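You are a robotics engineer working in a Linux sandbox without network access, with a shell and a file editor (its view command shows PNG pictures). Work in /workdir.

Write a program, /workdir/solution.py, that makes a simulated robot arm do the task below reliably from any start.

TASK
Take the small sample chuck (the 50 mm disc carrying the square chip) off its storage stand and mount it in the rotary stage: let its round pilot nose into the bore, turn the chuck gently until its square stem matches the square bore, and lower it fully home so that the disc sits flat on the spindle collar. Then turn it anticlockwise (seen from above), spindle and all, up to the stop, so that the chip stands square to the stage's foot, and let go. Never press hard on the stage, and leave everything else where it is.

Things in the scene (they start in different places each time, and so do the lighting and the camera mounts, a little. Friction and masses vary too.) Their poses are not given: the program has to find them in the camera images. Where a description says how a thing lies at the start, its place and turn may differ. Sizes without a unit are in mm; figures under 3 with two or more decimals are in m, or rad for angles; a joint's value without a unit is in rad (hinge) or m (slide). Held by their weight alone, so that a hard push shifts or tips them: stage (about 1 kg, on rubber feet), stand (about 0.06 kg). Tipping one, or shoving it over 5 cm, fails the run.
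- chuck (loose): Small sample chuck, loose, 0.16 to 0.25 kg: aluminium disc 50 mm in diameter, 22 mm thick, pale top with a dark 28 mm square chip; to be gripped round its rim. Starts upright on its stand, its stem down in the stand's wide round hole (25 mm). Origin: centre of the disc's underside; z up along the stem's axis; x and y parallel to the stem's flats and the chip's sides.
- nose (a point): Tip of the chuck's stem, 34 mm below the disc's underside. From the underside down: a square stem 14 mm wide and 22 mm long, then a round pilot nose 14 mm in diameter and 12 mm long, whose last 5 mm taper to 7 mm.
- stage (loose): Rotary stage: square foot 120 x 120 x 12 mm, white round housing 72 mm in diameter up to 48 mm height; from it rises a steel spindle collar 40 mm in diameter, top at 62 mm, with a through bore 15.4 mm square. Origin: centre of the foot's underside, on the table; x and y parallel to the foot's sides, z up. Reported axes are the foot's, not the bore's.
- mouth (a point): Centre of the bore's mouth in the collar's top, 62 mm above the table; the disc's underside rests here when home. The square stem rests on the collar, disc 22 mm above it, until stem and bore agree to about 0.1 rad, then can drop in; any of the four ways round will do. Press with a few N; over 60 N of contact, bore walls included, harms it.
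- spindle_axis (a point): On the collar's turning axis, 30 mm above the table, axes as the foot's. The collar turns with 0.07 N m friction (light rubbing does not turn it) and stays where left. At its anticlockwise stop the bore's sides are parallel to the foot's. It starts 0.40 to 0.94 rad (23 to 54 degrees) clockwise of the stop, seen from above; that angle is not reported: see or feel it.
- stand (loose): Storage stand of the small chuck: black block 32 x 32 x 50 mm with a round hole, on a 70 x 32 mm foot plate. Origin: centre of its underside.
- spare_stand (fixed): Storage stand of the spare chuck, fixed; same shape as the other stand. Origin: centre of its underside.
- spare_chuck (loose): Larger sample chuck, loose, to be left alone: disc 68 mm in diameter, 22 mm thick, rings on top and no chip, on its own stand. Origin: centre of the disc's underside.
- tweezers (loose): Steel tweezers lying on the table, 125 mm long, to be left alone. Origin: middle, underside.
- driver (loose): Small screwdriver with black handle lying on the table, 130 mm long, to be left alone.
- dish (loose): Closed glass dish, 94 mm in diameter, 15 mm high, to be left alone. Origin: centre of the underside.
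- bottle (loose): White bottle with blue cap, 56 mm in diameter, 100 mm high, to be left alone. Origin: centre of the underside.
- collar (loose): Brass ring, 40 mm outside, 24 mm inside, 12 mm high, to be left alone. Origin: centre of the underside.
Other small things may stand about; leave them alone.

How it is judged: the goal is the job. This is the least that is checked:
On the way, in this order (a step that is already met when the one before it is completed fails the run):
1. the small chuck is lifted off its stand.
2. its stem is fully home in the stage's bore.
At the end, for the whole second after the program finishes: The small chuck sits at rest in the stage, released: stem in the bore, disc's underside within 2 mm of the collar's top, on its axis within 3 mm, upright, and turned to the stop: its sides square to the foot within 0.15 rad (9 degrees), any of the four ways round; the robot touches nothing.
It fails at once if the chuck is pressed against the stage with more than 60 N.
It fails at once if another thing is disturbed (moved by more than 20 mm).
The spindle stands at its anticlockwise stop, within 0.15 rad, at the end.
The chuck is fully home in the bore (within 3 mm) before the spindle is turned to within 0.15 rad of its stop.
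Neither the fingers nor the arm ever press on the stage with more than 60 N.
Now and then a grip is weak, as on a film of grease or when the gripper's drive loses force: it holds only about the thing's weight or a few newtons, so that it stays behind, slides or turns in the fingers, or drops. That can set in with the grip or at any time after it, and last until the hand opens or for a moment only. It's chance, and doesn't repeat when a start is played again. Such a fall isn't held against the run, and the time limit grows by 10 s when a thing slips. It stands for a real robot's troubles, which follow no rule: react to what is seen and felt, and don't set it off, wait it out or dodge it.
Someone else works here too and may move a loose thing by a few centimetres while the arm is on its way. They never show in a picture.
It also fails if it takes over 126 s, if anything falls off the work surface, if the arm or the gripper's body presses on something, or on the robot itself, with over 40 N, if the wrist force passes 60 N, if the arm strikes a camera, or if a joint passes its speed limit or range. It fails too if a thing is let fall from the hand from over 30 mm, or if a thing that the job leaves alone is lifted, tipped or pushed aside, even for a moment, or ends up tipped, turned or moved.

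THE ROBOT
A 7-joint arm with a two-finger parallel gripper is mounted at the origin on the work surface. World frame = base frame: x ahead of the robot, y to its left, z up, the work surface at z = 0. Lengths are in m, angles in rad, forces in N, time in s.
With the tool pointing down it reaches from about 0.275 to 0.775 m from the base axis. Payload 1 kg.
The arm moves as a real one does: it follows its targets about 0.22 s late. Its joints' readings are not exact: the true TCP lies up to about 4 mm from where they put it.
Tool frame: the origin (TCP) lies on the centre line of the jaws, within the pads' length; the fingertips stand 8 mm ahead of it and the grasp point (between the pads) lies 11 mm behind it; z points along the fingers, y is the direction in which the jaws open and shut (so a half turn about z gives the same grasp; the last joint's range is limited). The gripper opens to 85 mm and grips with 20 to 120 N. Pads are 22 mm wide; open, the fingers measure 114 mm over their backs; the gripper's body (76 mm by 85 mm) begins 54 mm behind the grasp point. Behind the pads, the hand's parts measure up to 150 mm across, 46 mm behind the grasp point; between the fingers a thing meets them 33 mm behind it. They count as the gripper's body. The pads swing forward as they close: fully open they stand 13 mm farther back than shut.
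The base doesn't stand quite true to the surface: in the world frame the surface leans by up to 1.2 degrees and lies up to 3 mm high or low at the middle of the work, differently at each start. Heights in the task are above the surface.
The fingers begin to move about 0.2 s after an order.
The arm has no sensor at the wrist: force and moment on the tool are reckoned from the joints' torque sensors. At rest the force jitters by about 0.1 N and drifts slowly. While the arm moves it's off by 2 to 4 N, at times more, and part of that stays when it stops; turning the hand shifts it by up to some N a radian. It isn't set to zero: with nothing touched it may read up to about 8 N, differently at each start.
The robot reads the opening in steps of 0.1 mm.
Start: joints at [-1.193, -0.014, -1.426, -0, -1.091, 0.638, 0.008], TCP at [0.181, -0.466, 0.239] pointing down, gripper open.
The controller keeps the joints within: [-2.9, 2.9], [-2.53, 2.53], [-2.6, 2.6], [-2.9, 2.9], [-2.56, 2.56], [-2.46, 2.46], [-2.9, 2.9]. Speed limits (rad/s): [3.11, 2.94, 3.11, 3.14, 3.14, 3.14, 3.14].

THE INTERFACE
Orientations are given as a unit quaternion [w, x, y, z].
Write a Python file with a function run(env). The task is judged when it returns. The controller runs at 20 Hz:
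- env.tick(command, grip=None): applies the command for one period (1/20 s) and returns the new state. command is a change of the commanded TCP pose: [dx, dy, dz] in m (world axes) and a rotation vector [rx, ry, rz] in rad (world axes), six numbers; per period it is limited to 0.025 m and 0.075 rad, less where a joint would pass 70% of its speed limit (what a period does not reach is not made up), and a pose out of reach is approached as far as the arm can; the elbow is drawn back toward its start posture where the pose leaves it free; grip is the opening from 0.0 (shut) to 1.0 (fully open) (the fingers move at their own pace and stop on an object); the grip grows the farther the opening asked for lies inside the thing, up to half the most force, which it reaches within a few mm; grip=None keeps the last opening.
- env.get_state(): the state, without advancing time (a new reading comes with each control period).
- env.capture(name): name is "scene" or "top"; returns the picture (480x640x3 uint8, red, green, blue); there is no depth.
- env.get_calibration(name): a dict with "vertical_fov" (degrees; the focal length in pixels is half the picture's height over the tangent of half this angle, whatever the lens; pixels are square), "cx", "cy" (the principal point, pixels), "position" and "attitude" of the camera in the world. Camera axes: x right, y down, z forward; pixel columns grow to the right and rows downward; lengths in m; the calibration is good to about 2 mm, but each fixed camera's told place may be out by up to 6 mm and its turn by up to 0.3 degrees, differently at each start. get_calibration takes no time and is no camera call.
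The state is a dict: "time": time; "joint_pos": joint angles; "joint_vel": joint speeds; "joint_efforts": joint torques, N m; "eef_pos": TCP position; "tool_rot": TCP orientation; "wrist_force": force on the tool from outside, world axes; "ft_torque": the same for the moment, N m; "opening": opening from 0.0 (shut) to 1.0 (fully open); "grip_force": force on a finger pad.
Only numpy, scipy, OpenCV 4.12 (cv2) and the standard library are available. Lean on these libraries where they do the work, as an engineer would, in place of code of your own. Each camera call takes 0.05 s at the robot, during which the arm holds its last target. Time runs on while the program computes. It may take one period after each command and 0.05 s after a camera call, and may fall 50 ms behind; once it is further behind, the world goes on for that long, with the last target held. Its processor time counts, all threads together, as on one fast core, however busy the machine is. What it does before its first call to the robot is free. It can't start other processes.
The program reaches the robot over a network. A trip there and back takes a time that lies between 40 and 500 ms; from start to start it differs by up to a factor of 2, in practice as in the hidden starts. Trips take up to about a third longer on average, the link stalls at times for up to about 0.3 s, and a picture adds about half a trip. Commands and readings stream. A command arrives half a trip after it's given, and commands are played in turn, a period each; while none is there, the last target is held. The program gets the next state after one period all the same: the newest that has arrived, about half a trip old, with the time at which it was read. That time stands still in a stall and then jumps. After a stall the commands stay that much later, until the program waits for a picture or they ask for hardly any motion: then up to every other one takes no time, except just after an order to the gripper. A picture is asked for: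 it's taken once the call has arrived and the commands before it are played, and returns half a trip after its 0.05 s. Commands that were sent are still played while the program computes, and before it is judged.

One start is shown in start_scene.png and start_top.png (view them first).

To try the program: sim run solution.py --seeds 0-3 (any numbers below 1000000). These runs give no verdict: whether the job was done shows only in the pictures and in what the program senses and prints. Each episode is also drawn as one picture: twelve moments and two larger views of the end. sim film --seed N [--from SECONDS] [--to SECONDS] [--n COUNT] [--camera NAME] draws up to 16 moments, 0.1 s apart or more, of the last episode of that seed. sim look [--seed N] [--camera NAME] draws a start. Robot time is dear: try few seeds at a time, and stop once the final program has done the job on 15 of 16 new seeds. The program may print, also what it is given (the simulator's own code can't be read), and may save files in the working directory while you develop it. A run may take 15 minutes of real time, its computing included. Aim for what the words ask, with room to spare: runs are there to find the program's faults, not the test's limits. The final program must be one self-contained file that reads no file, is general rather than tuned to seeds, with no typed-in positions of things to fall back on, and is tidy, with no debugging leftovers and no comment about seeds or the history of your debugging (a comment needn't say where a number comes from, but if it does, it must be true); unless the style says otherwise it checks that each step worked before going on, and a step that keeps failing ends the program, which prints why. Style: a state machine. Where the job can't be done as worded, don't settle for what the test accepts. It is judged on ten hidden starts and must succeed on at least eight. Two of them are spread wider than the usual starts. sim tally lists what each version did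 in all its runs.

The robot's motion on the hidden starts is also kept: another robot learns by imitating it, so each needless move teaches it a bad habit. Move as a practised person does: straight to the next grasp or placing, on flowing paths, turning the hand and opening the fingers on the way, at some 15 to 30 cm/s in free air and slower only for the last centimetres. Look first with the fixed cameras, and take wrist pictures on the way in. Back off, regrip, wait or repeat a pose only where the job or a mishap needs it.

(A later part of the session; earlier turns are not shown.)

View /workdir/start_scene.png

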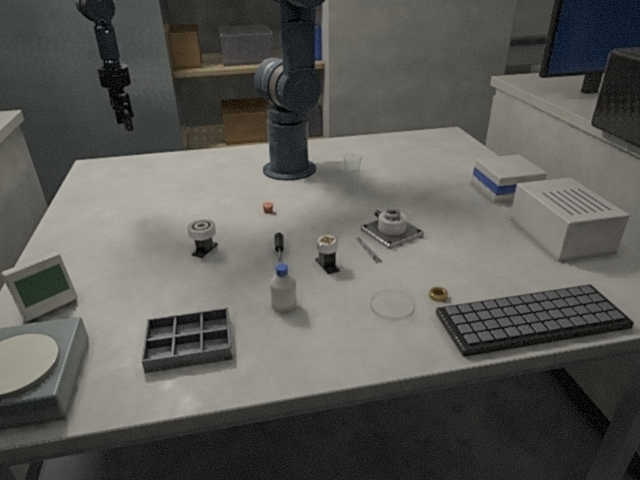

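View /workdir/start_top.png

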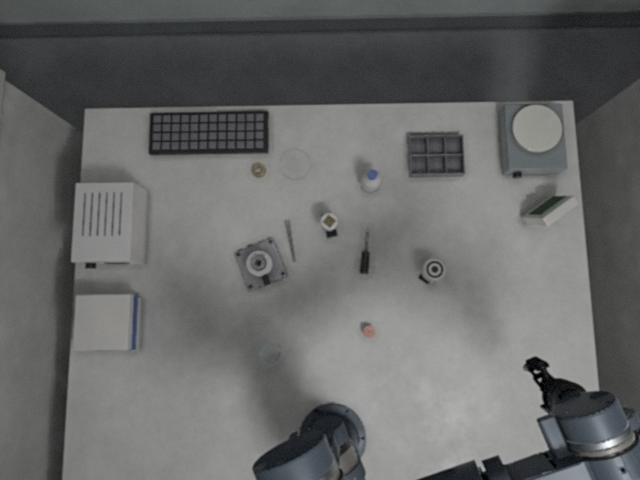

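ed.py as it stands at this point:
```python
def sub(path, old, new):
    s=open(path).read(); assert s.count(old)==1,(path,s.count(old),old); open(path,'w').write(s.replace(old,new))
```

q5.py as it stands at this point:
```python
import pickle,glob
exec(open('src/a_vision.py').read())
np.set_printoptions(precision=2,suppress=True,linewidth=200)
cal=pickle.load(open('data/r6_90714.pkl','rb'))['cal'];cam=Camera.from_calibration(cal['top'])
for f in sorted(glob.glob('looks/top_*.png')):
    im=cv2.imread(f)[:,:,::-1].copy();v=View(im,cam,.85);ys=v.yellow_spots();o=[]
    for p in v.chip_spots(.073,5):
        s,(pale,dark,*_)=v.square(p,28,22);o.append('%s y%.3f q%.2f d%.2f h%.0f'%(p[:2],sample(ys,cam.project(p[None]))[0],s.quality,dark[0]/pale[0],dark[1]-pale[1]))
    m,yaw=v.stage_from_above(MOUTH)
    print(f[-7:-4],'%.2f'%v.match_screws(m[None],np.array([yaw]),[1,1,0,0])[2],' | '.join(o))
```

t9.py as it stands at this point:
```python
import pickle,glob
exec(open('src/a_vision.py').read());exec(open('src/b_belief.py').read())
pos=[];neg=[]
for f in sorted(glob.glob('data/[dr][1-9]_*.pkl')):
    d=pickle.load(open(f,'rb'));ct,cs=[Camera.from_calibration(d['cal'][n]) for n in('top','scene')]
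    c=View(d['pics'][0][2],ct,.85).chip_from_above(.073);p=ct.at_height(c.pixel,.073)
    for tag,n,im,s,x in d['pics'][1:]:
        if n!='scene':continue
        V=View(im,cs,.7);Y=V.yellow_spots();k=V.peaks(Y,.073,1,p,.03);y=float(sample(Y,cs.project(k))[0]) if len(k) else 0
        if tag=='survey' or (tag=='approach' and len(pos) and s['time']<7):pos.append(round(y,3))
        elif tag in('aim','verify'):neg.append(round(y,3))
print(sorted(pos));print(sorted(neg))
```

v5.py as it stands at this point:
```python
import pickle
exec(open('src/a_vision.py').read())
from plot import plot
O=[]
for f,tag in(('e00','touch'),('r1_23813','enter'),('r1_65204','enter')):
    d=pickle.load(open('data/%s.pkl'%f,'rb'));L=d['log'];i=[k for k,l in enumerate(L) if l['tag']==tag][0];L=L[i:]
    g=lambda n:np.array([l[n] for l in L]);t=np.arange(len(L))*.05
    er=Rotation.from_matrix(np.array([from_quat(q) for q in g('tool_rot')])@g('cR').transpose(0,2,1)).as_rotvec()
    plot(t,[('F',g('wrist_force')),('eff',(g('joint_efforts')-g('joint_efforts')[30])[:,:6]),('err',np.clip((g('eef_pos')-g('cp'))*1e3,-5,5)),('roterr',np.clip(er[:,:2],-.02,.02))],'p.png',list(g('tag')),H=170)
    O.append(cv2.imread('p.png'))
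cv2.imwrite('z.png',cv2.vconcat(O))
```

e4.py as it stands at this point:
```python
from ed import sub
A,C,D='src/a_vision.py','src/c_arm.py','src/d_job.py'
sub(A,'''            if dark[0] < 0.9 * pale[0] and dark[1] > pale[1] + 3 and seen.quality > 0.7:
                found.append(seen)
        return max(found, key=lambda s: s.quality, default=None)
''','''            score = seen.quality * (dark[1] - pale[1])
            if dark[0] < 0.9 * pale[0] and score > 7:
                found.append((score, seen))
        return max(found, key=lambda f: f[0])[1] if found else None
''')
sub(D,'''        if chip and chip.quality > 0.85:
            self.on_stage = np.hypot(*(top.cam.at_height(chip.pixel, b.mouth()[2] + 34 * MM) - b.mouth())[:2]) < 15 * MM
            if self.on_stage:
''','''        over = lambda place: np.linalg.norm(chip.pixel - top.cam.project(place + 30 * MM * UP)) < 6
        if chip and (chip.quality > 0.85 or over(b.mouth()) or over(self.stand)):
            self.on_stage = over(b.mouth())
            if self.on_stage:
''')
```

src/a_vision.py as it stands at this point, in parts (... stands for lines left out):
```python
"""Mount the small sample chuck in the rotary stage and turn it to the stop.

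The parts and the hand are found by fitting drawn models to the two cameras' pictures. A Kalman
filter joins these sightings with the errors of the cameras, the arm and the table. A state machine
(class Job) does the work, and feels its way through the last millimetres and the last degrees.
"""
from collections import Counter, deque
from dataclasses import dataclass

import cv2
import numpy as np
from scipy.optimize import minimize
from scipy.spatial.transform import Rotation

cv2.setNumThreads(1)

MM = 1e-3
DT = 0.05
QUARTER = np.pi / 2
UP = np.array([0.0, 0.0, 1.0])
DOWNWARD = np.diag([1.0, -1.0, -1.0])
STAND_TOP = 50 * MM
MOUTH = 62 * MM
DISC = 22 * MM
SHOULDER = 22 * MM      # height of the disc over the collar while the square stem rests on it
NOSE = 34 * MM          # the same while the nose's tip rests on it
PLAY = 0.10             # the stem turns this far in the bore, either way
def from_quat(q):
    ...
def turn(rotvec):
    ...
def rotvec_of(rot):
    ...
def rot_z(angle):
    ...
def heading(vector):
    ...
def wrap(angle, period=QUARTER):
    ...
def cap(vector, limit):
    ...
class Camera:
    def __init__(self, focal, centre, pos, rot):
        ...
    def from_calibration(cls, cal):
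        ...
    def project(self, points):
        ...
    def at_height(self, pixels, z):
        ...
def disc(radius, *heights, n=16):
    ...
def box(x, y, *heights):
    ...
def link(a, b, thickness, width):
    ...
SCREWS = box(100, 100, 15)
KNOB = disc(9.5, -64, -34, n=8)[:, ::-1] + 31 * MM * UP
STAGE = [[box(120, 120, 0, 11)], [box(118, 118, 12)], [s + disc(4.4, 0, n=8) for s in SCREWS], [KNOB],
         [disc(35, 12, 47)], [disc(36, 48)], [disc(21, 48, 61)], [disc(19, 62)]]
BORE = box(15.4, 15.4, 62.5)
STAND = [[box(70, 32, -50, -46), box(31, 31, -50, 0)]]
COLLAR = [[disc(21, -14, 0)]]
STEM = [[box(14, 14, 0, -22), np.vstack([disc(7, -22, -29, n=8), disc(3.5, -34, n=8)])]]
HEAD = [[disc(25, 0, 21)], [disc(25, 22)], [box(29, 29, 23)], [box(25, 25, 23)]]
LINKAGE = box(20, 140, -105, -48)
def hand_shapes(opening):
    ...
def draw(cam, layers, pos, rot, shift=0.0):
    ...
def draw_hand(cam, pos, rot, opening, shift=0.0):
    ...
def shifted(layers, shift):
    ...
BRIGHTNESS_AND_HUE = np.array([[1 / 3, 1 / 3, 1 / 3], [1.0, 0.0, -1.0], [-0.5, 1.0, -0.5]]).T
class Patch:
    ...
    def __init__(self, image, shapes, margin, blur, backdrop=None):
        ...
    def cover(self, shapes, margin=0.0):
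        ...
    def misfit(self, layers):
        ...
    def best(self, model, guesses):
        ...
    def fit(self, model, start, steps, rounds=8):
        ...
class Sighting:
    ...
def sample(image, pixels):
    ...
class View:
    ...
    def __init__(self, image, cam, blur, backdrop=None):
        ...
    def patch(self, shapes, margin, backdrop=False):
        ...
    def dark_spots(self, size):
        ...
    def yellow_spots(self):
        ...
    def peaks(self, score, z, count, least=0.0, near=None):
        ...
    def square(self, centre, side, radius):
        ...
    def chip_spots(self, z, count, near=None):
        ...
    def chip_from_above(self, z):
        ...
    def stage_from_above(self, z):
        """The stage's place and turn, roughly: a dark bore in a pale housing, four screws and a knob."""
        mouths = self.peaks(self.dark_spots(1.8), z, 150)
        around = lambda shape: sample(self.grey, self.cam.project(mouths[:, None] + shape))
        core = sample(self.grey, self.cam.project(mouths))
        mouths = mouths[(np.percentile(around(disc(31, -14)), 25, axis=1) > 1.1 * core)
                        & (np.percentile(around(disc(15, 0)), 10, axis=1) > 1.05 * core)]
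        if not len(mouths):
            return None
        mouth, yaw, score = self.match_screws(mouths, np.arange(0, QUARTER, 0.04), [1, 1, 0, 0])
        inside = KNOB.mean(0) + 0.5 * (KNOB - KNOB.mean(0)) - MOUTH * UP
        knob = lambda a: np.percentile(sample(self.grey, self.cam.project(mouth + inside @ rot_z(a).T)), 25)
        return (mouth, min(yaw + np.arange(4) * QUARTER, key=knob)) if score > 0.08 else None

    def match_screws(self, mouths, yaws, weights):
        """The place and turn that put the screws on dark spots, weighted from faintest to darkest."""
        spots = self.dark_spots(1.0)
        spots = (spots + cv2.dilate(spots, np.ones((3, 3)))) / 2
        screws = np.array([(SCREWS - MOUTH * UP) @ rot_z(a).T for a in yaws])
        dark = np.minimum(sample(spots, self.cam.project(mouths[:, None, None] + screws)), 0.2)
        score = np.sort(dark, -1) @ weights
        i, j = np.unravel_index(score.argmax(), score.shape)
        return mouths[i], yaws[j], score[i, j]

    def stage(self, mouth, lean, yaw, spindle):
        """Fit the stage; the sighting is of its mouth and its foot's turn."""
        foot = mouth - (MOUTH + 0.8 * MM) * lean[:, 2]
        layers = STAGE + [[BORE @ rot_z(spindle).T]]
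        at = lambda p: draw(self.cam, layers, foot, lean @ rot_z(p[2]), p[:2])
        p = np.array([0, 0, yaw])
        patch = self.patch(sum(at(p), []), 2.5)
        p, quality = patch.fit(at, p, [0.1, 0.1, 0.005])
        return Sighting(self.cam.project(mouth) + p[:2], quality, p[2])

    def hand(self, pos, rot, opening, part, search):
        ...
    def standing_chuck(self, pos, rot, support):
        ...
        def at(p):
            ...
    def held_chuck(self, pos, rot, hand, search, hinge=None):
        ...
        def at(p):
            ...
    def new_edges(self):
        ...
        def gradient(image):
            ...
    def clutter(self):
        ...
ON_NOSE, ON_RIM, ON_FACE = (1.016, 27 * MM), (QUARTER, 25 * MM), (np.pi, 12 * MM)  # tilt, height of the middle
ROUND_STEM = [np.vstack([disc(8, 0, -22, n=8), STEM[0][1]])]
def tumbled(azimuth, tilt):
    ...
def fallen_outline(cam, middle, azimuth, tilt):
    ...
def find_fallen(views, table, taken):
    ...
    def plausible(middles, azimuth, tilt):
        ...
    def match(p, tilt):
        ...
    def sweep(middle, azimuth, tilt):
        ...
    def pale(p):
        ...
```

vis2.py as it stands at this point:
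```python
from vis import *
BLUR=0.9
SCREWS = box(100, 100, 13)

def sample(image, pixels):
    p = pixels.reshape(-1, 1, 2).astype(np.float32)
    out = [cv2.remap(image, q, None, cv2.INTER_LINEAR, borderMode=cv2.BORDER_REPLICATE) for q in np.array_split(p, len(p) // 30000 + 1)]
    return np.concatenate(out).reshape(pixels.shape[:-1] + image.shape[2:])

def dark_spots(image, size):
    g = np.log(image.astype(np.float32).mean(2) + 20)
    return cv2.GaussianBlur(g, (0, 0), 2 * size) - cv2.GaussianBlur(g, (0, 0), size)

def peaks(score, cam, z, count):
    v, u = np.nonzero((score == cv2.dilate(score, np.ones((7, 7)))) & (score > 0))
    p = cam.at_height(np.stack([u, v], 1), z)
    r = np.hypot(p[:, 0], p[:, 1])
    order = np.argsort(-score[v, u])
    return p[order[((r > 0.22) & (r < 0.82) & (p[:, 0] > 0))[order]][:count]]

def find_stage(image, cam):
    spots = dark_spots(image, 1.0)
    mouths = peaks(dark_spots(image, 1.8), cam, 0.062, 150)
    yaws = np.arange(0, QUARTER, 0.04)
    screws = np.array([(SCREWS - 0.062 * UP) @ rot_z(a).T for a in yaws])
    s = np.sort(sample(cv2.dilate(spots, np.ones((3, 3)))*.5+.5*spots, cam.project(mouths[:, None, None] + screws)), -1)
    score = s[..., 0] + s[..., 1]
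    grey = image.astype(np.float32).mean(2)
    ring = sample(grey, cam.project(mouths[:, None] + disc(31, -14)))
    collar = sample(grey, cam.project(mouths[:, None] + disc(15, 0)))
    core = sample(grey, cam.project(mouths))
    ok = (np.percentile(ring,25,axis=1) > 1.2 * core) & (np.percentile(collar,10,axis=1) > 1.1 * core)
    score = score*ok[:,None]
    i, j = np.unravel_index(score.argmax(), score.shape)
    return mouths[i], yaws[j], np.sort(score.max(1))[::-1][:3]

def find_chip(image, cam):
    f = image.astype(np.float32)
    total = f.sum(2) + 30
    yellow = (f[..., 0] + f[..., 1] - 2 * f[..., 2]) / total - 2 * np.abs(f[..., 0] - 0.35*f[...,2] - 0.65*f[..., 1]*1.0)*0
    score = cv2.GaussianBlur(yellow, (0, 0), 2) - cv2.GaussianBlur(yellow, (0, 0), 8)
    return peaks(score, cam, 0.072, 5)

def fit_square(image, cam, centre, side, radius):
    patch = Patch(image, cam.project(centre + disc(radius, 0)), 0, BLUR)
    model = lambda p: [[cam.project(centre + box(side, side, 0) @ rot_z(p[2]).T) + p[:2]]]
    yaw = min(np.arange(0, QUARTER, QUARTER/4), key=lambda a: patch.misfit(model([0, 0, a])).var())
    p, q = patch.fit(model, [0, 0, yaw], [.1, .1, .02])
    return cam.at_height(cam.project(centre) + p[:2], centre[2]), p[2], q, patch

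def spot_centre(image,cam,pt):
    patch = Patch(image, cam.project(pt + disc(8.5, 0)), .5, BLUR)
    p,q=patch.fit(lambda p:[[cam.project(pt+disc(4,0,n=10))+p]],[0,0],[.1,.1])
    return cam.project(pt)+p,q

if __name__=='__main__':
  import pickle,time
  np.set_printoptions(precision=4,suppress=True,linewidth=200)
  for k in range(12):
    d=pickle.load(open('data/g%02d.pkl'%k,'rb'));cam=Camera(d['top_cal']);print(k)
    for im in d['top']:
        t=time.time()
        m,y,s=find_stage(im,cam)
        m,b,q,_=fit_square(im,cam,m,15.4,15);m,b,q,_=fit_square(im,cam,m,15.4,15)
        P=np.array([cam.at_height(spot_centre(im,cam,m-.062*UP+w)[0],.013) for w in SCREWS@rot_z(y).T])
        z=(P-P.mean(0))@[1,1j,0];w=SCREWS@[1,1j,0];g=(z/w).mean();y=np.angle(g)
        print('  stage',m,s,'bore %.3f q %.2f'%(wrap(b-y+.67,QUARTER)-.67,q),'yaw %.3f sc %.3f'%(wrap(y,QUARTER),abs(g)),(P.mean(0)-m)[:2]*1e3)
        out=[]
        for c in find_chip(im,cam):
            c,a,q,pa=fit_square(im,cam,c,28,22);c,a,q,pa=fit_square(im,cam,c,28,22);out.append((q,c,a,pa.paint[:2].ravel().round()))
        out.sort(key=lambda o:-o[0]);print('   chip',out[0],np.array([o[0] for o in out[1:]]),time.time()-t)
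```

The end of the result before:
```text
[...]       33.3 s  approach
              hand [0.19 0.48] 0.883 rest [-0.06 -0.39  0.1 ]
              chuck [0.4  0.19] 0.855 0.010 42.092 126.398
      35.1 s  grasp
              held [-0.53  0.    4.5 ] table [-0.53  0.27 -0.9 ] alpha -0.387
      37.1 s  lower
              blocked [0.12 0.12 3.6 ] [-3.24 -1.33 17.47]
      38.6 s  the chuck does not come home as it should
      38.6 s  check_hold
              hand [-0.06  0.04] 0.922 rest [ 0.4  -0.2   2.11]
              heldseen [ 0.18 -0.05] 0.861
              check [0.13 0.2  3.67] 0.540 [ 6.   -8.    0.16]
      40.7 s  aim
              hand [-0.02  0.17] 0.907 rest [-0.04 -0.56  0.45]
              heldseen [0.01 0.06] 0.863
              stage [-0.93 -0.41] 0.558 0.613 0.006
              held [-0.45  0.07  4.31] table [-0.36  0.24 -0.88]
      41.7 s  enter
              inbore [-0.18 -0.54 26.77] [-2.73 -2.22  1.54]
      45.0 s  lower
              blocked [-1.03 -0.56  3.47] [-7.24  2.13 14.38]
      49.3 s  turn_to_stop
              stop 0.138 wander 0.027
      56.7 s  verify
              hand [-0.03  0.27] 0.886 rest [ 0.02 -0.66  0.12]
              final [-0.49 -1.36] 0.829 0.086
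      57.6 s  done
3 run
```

```bash
cd /workdir && cat > q7.py <<'EOF'
import pickle,sys
exec(open('src/a_vision.py').read());exec(open('src/b_belief.py').read())
rows=[]
for f in sys.argv[1:]:
    d=pickle.load(open('data/%s.pkl'%f,'rb'));b=Belief({n:Camera.from_calibration(c) for n,c in d['cal'].items()});T=[]
    for k,what in((0,'m'),(1,'m'),(2,'c'),(3,'m')):
        tag,n,im,s,x=d['pics'][k];b.x=d['pics'][max(k+1,2)][4];cam=b.camera(n)
        p=b.mouth() if what=='m' else b.chuck(.03)
        if k==3:p=p+[0,0,.03]
        u,v=cam.project(p).astype(int);r=40 if k<2 else 60;S=480/(2*r)
        z=cv2.resize((255*(im[v-r:v+r,u-r:u+r,::-1]/210.)**.8).clip(0,255).astype(np.uint8),(480,480),interpolation=cv2.INTER_CUBIC)
        def dot(P,c):
            for q in cam.project(P.reshape(-1,3)):cv2.circle(z,tuple(((q-[u-r,v-r]+.5)*S).astype(int)),2,c,-1)
        dot(b.mouth(),(0,0,255));dot(b.mouth()+(SCREWS-MOUTH*UP)@rot_z(d['attrs']['foot']).T,(0,0,255))
        if k>1:
            pos,rot=np.array(s['eef_pos']),from_quat(s['tool_rot']);dot(b.tcp(pos),(0,255,0));sh=hand_shapes(s['opening']);F=np.vstack(sh[3]+sh[2]+sh[1]);dot(b.tcp(pos)+np.vstack([F,F*[1,-1,1]])@rot.T,(0,255,0))
        T.append(z)
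    rows.append(cv2.hconcat(T))
cv2.imwrite('z.png',cv2.vconcat(rows))
EOF
python3 q7.py r7_38387 r7_99098 r7_67167
```

View /workdir/z.png

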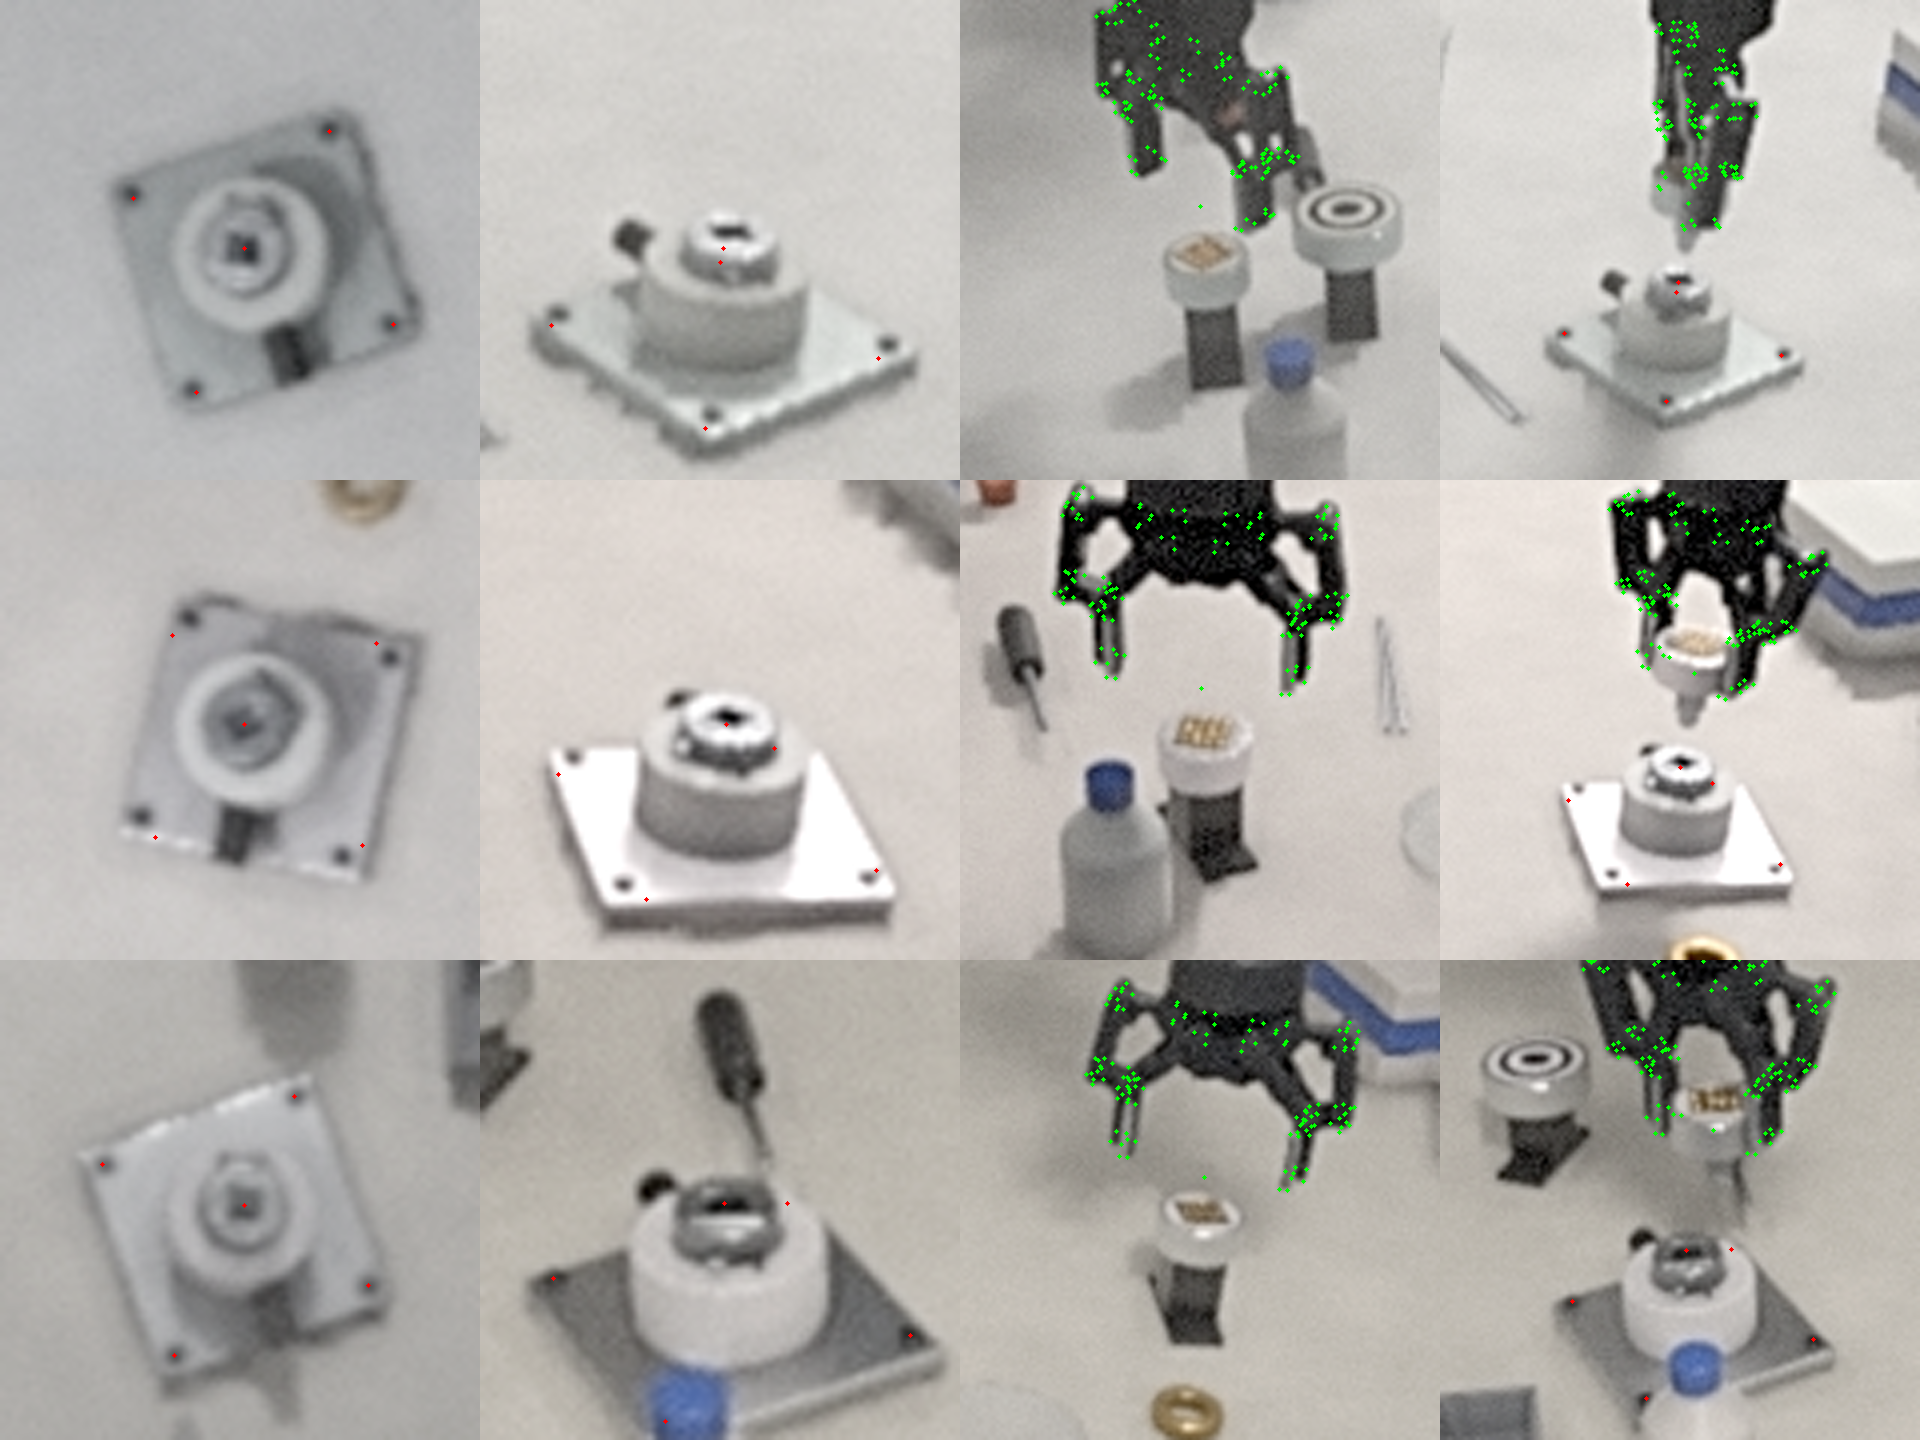

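```bash
cd /workdir && for s in $(seq 200 279); do p=$(sim look --seed $s --camera scene | awk '{print $2}'); cp $p looks/scene_$s.png; done
cat > selfcal.py <<'EOF'
# approximate calibrations of `sim look` pictures, from the static background (offline tests only)
import pickle,glob
exec(open('src/a_vision.py').read())
d=pickle.load(open('data/r7_67167.pkl','rb'));out={}
sift=cv2.SIFT_create(3000,contrastThreshold=0.01)
for k,n in enumerate(('top','scene')):
    cam=Camera.from_calibration(d['cal'][n]);ref=cv2.cvtColor(d['pics'][k][2],cv2.COLOR_RGB2GRAY)
    kp,ds=sift.detectAndCompute(ref,None);K=np.array([[cam.focal,0,cam.centre[0]],[0,cam.focal,cam.centre[1]],[0,0,1]])
    for f in sorted(glob.glob('looks/%s_*.png'%n)):
        k2,d2=sift.detectAndCompute(cv2.imread(f,0),None)
        m=[a for a,b in cv2.BFMatcher().knnMatch(ds,d2,2) if a.distance<.75*b.distance]
        A=np.array([kp[a.queryIdx].pt for a in m]);B=np.array([k2[a.trainIdx].pt for a in m])
        P=cam.at_height(A,0.02);ok=(P[:,0]>-.1)&(P[:,0]<1.05)&(np.abs(P[:,1])<.8)&((P-cam.pos)@cam.rot[:,2]>0)
        _,rv,tv,inl=cv2.solvePnPRansac(P[ok],B[ok],K,None,cv2.Rodrigues(cam.rot.T)[0],(-cam.rot.T@cam.pos)[:,None],True,300,1.5)
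        R=cv2.Rodrigues(rv)[0].T;out[n,int(f[-7:-4])]=(cam.focal,cam.centre,-R@tv[:,0],R)
        if f[-5]=='0':print(f,len(inl),(-R@tv[:,0]-cam.pos).round(3))
pickle.dump(out,open('looks/cal.pkl','wb'))
EOF
python3 selfcal.py
cat > q8.py <<'EOF'
import pickle,glob,time
exec(open('src/a_vision.py').read())
C=pickle.load(open('looks/cal.pkl','rb'));cases=[]
for s in range(200,280):
    top=View(cv2.imread('looks/top_%d.png'%s)[:,:,::-1].copy(),Camera(*C['top',s]),.85)
    m,yaw=top.stage_from_above(MOUTH);bore,_=top.square(m,15.4,15);st=top.stage(top.cam.at_height(bore.pixel,MOUTH),np.eye(3),yaw,bore.angle-yaw)
    chip=top.chip_from_above(.073)
    cases.append((s,top.cam.at_height(st.pixel,MOUTH),st.angle,bore.angle-st.angle,top.cam.at_height(chip.pixel,.073),chip.angle))
pickle.dump(cases,open('looks/cases.pkl','wb'))
EOF
python3 q8.py
cat > q9.py <<'EOF'
import pickle,glob,time
exec(open('src/a_vision.py').read())
C=pickle.load(open('looks/cal.pkl','rb'));bad=0
grid = np.mgrid[-75:76:3, -70:71:2, 0:1].reshape(3, -1).T * MM
for s,m,foot,sp,*_ in pickle.load(open('looks/cases.pkl','rb')):
    v=View(cv2.imread('looks/scene_%d.png'%s)[:,:,::-1].copy(),Camera(*C['scene',s]),.72);o=[]
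    for yaws in (foot+np.arange(-6,7)*.05,np.array([foot])):
        mo,yaw,sc=v.match_screws(m+grid,yaws,[.5,1,1,1]);r=v.stage(mo,np.eye(3),yaw,sp);o.append((r,sc))
    if abs(o[0][0].angle-foot)>.04 or abs(o[1][0].angle-foot)>.04 or np.linalg.norm(o[0][0].pixel-o[1][0].pixel)>.3:
        print(s,*['%s q%.2f a%.3f sc%.2f |'%((r.pixel-v.cam.project(m)).round(2),r.quality,r.angle-foot,sc) for r,sc in o])
EOF
python3 q9.py
```

```text
Traceback (most recent call last):
  File "/workdir/selfcal.py", line 16, in <module>
    if f[-5]=='0':print(f,len(inl),(-R@tv[:,0]-cam.pos).round(3))
                          ~~~^^^^^
TypeError: object of type 'NoneType' has no len()
Traceback (most recent call last):
  File "/workdir/q8.py", line 3, in <module>
    C=pickle.load(open('looks/cal.pkl','rb'));cases=[]
                  ~~~~^^^^^^^^^^^^^^^^^^^^^^
FileNotFoundError: [Errno 2] No such file or directory: 'looks/cal.pkl'
Traceback (most recent call last):
  File "/workdir/q9.py", line 3, in <module>
    C=pickle.load(open('looks/cal.pkl','rb'));bad=0
                  ~~~~^^^^^^^^^^^^^^^^^^^^^^
FileNotFoundError: [Errno 2] No such file or directory: 'looks/cal.pkl'
```

```bash
cd /workdir && cat > selfcal.py <<'EOF'
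# approximate calibrations of `sim look` pictures, from the static background (offline tests only)
import pickle,glob
exec(open('src/a_vision.py').read())
d=pickle.load(open('data/r7_67167.pkl','rb'));out={}
def feat(g,s):
    l=np.log(g.astype('f4')+20);l=cv2.GaussianBlur(l,(0,0),1.5);e=np.minimum(np.hypot(cv2.Sobel(l,-1,1,0),cv2.Sobel(l,-1,0,1)),.5);return cv2.GaussianBlur(e,(0,0),s)
for k,n in enumerate(('top','scene')):
    cam=Camera.from_calibration(d['cal'][n]);ref=cv2.cvtColor(d['pics'][k][2],cv2.COLOR_RGB2GRAY)
    P=np.mgrid[.3:.8:5j,-.4:.4:5j,0:1].reshape(3,-1).T+[0,0,.02]
    for f in sorted(glob.glob('looks/%s_*.png'%n)):
        g=cv2.imread(f,0);H=np.eye(3,dtype='f4')
        for s,mode in((12,cv2.MOTION_EUCLIDEAN),(5,cv2.MOTION_HOMOGRAPHY),(2,cv2.MOTION_HOMOGRAPHY)):
            cc,W=cv2.findTransformECC(feat(ref,s),feat(g,s),H[:2].copy() if mode==cv2.MOTION_EUCLIDEAN else H,mode,(3,25,1e-4),None,1);H[:len(W)]=W
        B=cv2.perspectiveTransform(cam.project(P)[None],H.astype(float))[0]
        from scipy.optimize import least_squares
        x=least_squares(lambda x:(Camera(cam.focal,cam.centre,cam.pos,turn(x)@cam.rot).project(P)-B).ravel(),np.zeros(3)).x
        out[n,int(f[-7:-4])]=(cam.focal,cam.centre,cam.pos,turn(x)@cam.rot)
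        if f[-5]=='0':print(f,round(cc,2),x.round(3))
pickle.dump(out,open('looks/cal.pkl','wb'))
EOF
python3 selfcal.py && python3 q8.py && python3 q9.py
```

```text
looks/top_200.png 0.76 [-0.018  0.007 -0.038]
looks/top_210.png 0.87 [-0.018  0.002 -0.031]
looks/top_220.png 0.73 [ 0.     0.02  -0.022]
looks/top_230.png 0.7 [-0.019  0.01  -0.017]
looks/top_240.png 0.77 [-0.024 -0.001 -0.025]
looks/top_250.png 0.77 [-0.034  0.021  0.013]
looks/top_260.png 0.68 [-0.015  0.015 -0.038]
looks/top_270.png 0.7 [-0.011 -0.007 -0.017]
looks/scene_200.png 0.75 [-0.037  0.008 -0.02 ]
looks/scene_210.png 0.84 [-0.049 -0.    -0.047]
looks/scene_220.png 0.75 [-0.014 -0.008  0.003]
looks/scene_230.png 0.71 [-0.052 -0.006 -0.035]
looks/scene_240.png 0.74 [-0.04  -0.009 -0.043]
looks/scene_250.png 0.76 [-0.035 -0.004 -0.013]
looks/scene_260.png 0.75 [-0.006  0.005 -0.029]
looks/scene_270.png 0.74 [-0.009 -0.017 -0.027]
203 [1.69 4.98] q0.19 a0.023 sc0.69 | [1.15 4.93] q0.18 a0.007 sc0.69 |
233 [-2.7   2.03] q0.40 a-0.167 sc0.57 | [-1.12 -0.06] q0.68 a-0.003 sc0.53 |
240 [-0.71  1.11] q0.53 a0.129 sc0.63 | [-1.76  6.71] q0.17 a0.078 sc0.60 |
262 [-3.21  1.18] q0.48 a0.178 sc0.66 | [-3.5   5.88] q0.19 a-0.000 sc0.63 |
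```

```bash
cd /workdir && cat > e7.py <<'EOF'
from ed import sub
A,C,D='src/a_vision.py','src/c_arm.py','src/d_job.py'
s=open(A).read()
i=s.index('    def match_screws(');j=s.index('    def stage(self')
s=s[:i]+'''    def darkness(self, mouths, yaws, marks):
        """For each place and turn of the stage, how dark a spot lies at each of its marks."""
        spots = self.dark_spots(1.0)
        spots = (spots + cv2.dilate(spots, np.ones((3, 3)))) / 2
        marks = np.array([(marks - MOUTH * UP) @ rot_z(a).T for a in yaws])
        return np.minimum(sample(spots, self.cam.project(mouths[:, None, None] + marks)), 0.2)

    def stage_guesses(self, mouth, lean, yaws):
        """Places and turns near `mouth` that put the bore and the three front screws on dark spots, best first."""
        nearness = SCREWS @ rot_z(np.mean(yaws)).T @ (self.cam.pos - mouth)
        marks = np.vstack([SCREWS[nearness.argsort()[1:]], MOUTH * UP])
        mouths = mouth + np.mgrid[-75:76:3, -70:71:2, 0:1].reshape(3, -1).T * MM @ lean.T
        score = self.darkness(mouths, yaws, marks).sum(-1)
        while score.max() > 0.25:
            i, j = np.unravel_index(score.argmax(), score.shape)
            yield mouths[i], yaws[j]
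            score[np.linalg.norm(self.cam.project(mouths) - self.cam.project(mouths[i]), axis=1) < 2.5] = 0

    def stage_from_the_side(self, mouth, lean, yaw, spindle):
        """The best fit of the stage within some centimetres of `mouth`: turned as before, or clearly otherwise."""
        best = Sighting(None, 0.0)
        for yaws, handicap in (([yaw], 0.0), (yaw + np.arange(-6, 7) * 0.05, 0.1)):
            for guess, angle in islice(self.stage_guesses(mouth, lean, yaws), 3):
                seen = self.stage(guess, lean, angle, spindle)
                if seen.quality > best.quality + handicap:
                    best = seen
                if best.quality > 0.5 and abs(best.angle - yaw) < 0.035:
                    return best
        return best

'''+s[j:]
open(A,'w').write(s)
sub(A,'''        mouth, yaw, score = self.match_screws(mouths, np.arange(0, QUARTER, 0.04), [1, 1, 0, 0])
''','''        yaws = np.arange(0, QUARTER, 0.04)
        score = np.sort(self.darkness(mouths, yaws, SCREWS), -1)[..., :2].sum(-1)
        i, j = np.unravel_index(score.argmax(), score.shape)
        mouth, yaw = mouths[i], yaws[j]
''')
sub(A,'if score > 0.08 else','if score.max() > 0.08 else')
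sub(A,'from dataclasses import dataclass\n','from dataclasses import dataclass\nfrom itertools import islice\n')
EOF
python3 e7.py; cat > q9.py <<'EOF'
import pickle,glob,time
exec(open('src/a_vision.py').read());exec(open('src/b_belief.py').read())
C=pickle.load(open('looks/cal.pkl','rb'));Q=[]
def show(name,v,m,foot,sp):
    t=time.process_time();r=v.stage_from_the_side(m,np.eye(3),foot,sp);t=time.process_time()-t
    allq=[v.stage(g,np.eye(3),a,sp) for g,a in islice(v.stage_guesses(m,np.eye(3),[foot]),3)]
    Q.append((r.quality,t))
    if r.quality<.55 or abs(r.angle-foot)>.025 or allq[0].quality<r.quality-.01 or max(q.quality for q in allq)>r.quality+.01:
        print(name,(r.pixel-v.cam.project(m)).round(2),'q%.2f a%.3f t%.2f'%(r.quality,r.angle-foot,t),['%.2f/%.2f'%(q.quality,q.angle-foot) for q in allq])
for s,m,foot,sp,*_ in pickle.load(open('looks/cases.pkl','rb')):
    show(s,View(cv2.imread('looks/scene_%d.png'%s)[:,:,::-1].copy(),Camera(*C['scene',s]),.72),m,foot,sp)
for f in sorted(glob.glob('data/[drm][1-7]_*.pkl')):
    d=pickle.load(open(f,'rb'));b=Belief({n:Camera.from_calibration(c) for n,c in d['cal'].items()})
    top=View(d['pics'][0][2],b.camera('top'),.85)
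    if d['pics'][0][1]!='top':continue
    m,yaw=top.stage_from_above(MOUTH);st=top.stage(m,np.eye(3),yaw,-.67)
    for tag,n,im,s,x in d['pics']:
        if tag=='aim' and len(x)==len(b.x):b.x=x;show(f,View(im,b.camera(n),.72),b.mouth(),st.angle,-.67)
Q=np.array(Q);print(len(Q),np.percentile(Q,[0,5,50,95,100],axis=0))
EOF
python3 q9.py
```

```text
202 [-3.44 -3.34] q0.65 a-0.008 t0.03 ['0.65/-0.01', '0.60/-0.01', '0.66/-0.01']
204 [-1.45 -1.26] q0.55 a-0.002 t0.04 ['0.55/-0.00', '0.56/-0.00', '0.47/0.00']
205 [-2.05 -0.95] q0.75 a0.002 t0.04 ['0.75/0.00', '0.75/0.00', '0.76/-0.00']
207 [ 1.47 -3.37] q0.48 a0.006 t0.23 ['0.47/0.00', '0.46/0.00', '0.48/0.01']
208 [ 3.65 -2.7 ] q0.57 a0.016 t0.03 ['0.57/0.02', '0.59/0.02', '0.38/0.03']
212 [-0.49 -1.11] q0.43 a-0.000 t0.21 ['0.39/-0.00', '0.36/-0.00', '0.43/-0.00']
214 [ 0.72 -2.34] q0.44 a0.026 t0.23 ['0.44/0.03', '0.39/0.02', '0.43/0.03']
216 [-1.29 -1.32] q0.48 a-0.008 t0.21 ['0.41/-0.00', '0.48/-0.01', '0.41/-0.00']
218 [-2.17 -2.17] q0.54 a-0.001 t0.04 ['0.54/-0.00', '0.56/-0.00', '0.53/-0.00']
222 [-0.59 -1.27] q0.36 a-0.002 t0.21 ['0.36/-0.00', '0.36/0.00', '0.35/0.00']
223 [-2.87  0.22] q0.42 a-0.022 t0.21 ['0.42/-0.02', '0.36/-0.02', '0.28/-0.04']
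224 [-2.5 -1. ] q0.68 a-0.009 t0.04 ['0.68/-0.01', '0.69/-0.01', '0.70/-0.02']
227 [ 3.01 -3.8 ] q0.70 a0.009 t0.04 ['0.70/0.01', '0.64/0.01', '0.71/0.01']
228 [-1.04 -0.57] q0.62 a0.010 t0.03 ['0.62/0.01', '0.63/0.01', '0.65/0.01']
230 [-5.7 -1.1] q0.47 a0.005 t0.20 ['0.42/0.00', '0.37/0.00', '0.47/0.01']
232 [-3.17 -0.96] q0.63 a-0.004 t0.02 ['0.63/-0.00', '0.64/-0.01', '0.59/-0.02']
234 [-2.79 -1.04] q0.46 a-0.004 t0.23 ['0.41/-0.01', '0.43/-0.01', '0.46/-0.00']
235 [-1.78 -1.16] q0.66 a-0.013 t0.04 ['0.66/-0.01', '0.62/-0.01', '0.71/-0.01']
236 [-1.53 -0.36] q0.51 a0.009 t0.03 ['0.51/0.01', '0.53/0.01', '0.38/0.05']
238 [ 0.8  -2.73] q0.51 a-0.004 t0.07 ['0.46/-0.00', '0.51/-0.00', '0.27/-0.02']
239 [-1.16 -1.27] q0.66 a0.033 t0.11 ['0.62/0.04', '0.59/0.03', '0.66/0.03']
241 [-1.68 -1.17] q0.59 a-0.013 t0.02 ['0.59/-0.01', '0.62/-0.02', '0.25/0.07']
242 [-3.76  1.09] q0.41 a0.012 t0.19 ['0.40/0.01', '0.41/0.01', '0.38/0.04']
243 [ 2.2  -1.75] q0.51 a0.006 t0.02 ['0.51/0.01', '0.48/-0.01', '0.53/0.00']
244 [-2.28 -1.87] q0.53 a-0.019 t0.06 ['0.49/-0.02', '0.53/-0.02', '0.41/-0.01']
246 [-2.26 -1.05] q0.63 a-0.011 t0.04 ['0.63/-0.01', '0.65/-0.01', '0.33/-0.06']
247 [ 0.21 -2.1 ] q0.53 a0.004 t0.03 ['0.53/0.00', '0.55/-0.00', '0.39/0.01']
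251 [-2.9  -0.31] q0.63 a0.009 t0.04 ['0.63/0.01', '0.65/0.01', '0.50/0.00']
253 [-0.45 -0.19] q0.56 a0.009 t0.04 ['0.56/0.01', '0.58/0.01', '0.56/0.00']
254 [ 0.   -1.09] q0.54 a0.006 t0.04 ['0.54/0.01', '0.58/0.01', '0.49/0.01']
256 [-2.96 -1.23] q0.61 a0.008 t0.04 ['0.61/0.01', '0.63/0.01', '0.24/-0.16']
257 [-1.34  0.19] q0.43 a-0.014 t0.22 ['0.43/-0.01', '0.43/-0.01', '0.35/0.05']
260 [-3.61 -0.47] q0.64 a-0.009 t0.04 ['0.64/-0.01', '0.65/-0.01', '0.69/-0.01']
261 [-4.58  1.01] q0.51 a-0.006 t0.03 ['0.51/-0.01', '0.49/-0.02', '0.51/-0.01']
263 [ 0.05 -1.25] q0.50 a0.033 t0.04 ['0.50/0.03', '0.55/0.04', '0.49/0.02']
264 [-0.12 -1.22] q0.44 a0.021 t0.22 ['0.43/0.02', '0.43/0.01', '0.44/0.02']
265 [-3.93  0.5 ] q0.71 a0.001 t0.03 ['0.71/0.00', '0.69/0.00', '0.73/-0.00']
267 [-0.95 -1.06] q0.48 a0.003 t0.19 ['0.45/0.00', '0.48/0.00', '0.42/0.01']
268 [-0.11 -0.7 ] q0.54 a0.010 t0.04 ['0.54/0.01', '0.54/0.01', '0.47/0.01']
269 [-2.46 -1.17] q0.74 a0.017 t0.04 ['0.74/0.02', '0.76/0.02', '0.74/0.01']
271 [-0.84 -1.26] q0.56 a0.012 t0.02 ['0.56/0.01', '0.64/0.02', '0.59/0.01']
272 [-1.8  -0.56] q0.78 a0.011 t0.02 ['0.78/0.01', '0.79/0.02', '0.77/0.01']
274 [-7.37 -0.1 ] q0.57 a0.014 t0.04 ['0.57/0.01', '0.58/0.01', '-0.08/0.11']
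278 [-1.05 -1.5 ] q0.59 a-0.018 t0.04 ['0.59/-0.02', '0.61/-0.02', '0.62/-0.04']
data/d1_77265.pkl [8.79 4.19] q0.27 a0.013 t0.23 ['0.27/0.01', '0.23/0.02', '0.16/-0.01']
data/d1_95402.pkl [-0.21 -0.17] q0.62 a-0.007 t0.03 ['0.62/-0.01', '0.67/-0.01', '0.58/-0.00']
data/d1_98832.pkl [-8.77 -5.71] q0.56 a-0.004 t0.03 ['0.56/-0.00', '0.64/-0.01', '0.32/-0.00']
data/d2_95402.pkl [-0.23  0.  ] q0.62 a-0.000 t0.03 ['0.62/-0.00', '0.68/-0.00', '0.58/-0.00']
data/d2_95402.pkl [-0.15 -0.04] q0.60 a-0.003 t0.02 ['0.60/-0.00', '0.67/-0.00', '0.54/-0.00']
data/d2_98465.pkl [-0.01 -0.08] q0.75 a-0.013 t0.03 ['0.75/-0.01', '0.78/-0.02', '0.80/-0.00']
data/d3_95402.pkl [-0.24 -0.01] q0.62 a-0.001 t0.03 ['0.62/-0.00', '0.68/-0.00', '0.58/-0.00']
data/d3_95402.pkl [-0.05 -0.03] q0.60 a-0.002 t0.03 ['0.60/-0.00', '0.53/0.00', '0.67/-0.00']
data/d3_98465.pkl [-0.02 -0.09] q0.75 a-0.014 t0.03 ['0.75/-0.01', '0.78/-0.02', '0.79/-0.00']
data/d4_95402.pkl [-0.24 -0.  ] q0.62 a-0.001 t0.03 ['0.62/-0.00', '0.68/-0.00', '0.58/-0.00']
data/d4_95402.pkl [-0.12 -0.05] q0.60 a-0.002 t0.02 ['0.60/-0.00', '0.67/-0.00', '0.54/-0.00']
data/d4_98832.pkl [ 0.02 -0.25] q0.60 a0.000 t0.06 ['0.48/-0.00', '0.60/0.00', '0.48/0.04']
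data/m1_51074.pkl [ 0.05 -0.05] q0.66 a0.014 t0.03 ['0.66/0.01', '0.64/0.02', '0.69/-0.03']
data/r5_04735.pkl [ 0.09 -0.27] q0.67 a0.004 t0.03 ['0.67/0.00', '0.30/0.05', '0.70/0.00']
data/r5_56227.pkl [6.3  0.85] q0.64 a0.002 t0.03 ['0.64/0.00', '0.58/0.02', '0.66/0.00']
data/r5_88871.pkl [-0.16 -0.27] q0.78 a0.002 t0.04 ['0.78/0.00', '0.79/0.00', '0.79/-0.00']
data/r6_52769.pkl [0.97 4.4 ] q0.48 a0.009 t0.22 ['0.43/0.00', '0.46/-0.01', '0.48/0.01']
data/r6_79663.pkl [-0.1 -0.1] q0.60 a-0.015 t0.03 ['0.60/-0.02', '0.61/-0.02', '0.54/-0.03']
data/r7_38387.pkl [ 0.98 -1.69] q0.62 a-0.006 t0.03 ['0.62/-0.01', '0.64/0.00', '0.32/-0.02']
data/r7_67167.pkl [-8.21  5.14] q0.56 a-0.007 t0.03 ['0.56/-0.01', '0.57/-0.01', '0.57/-0.01']
116 [[0.27474985 0.02062815]
 [0.43566634 0.02217873]
 [0.63552346 0.03595821]
 [0.80659064 0.2220201 ]
 [0.83419699 0.23149747]]
```

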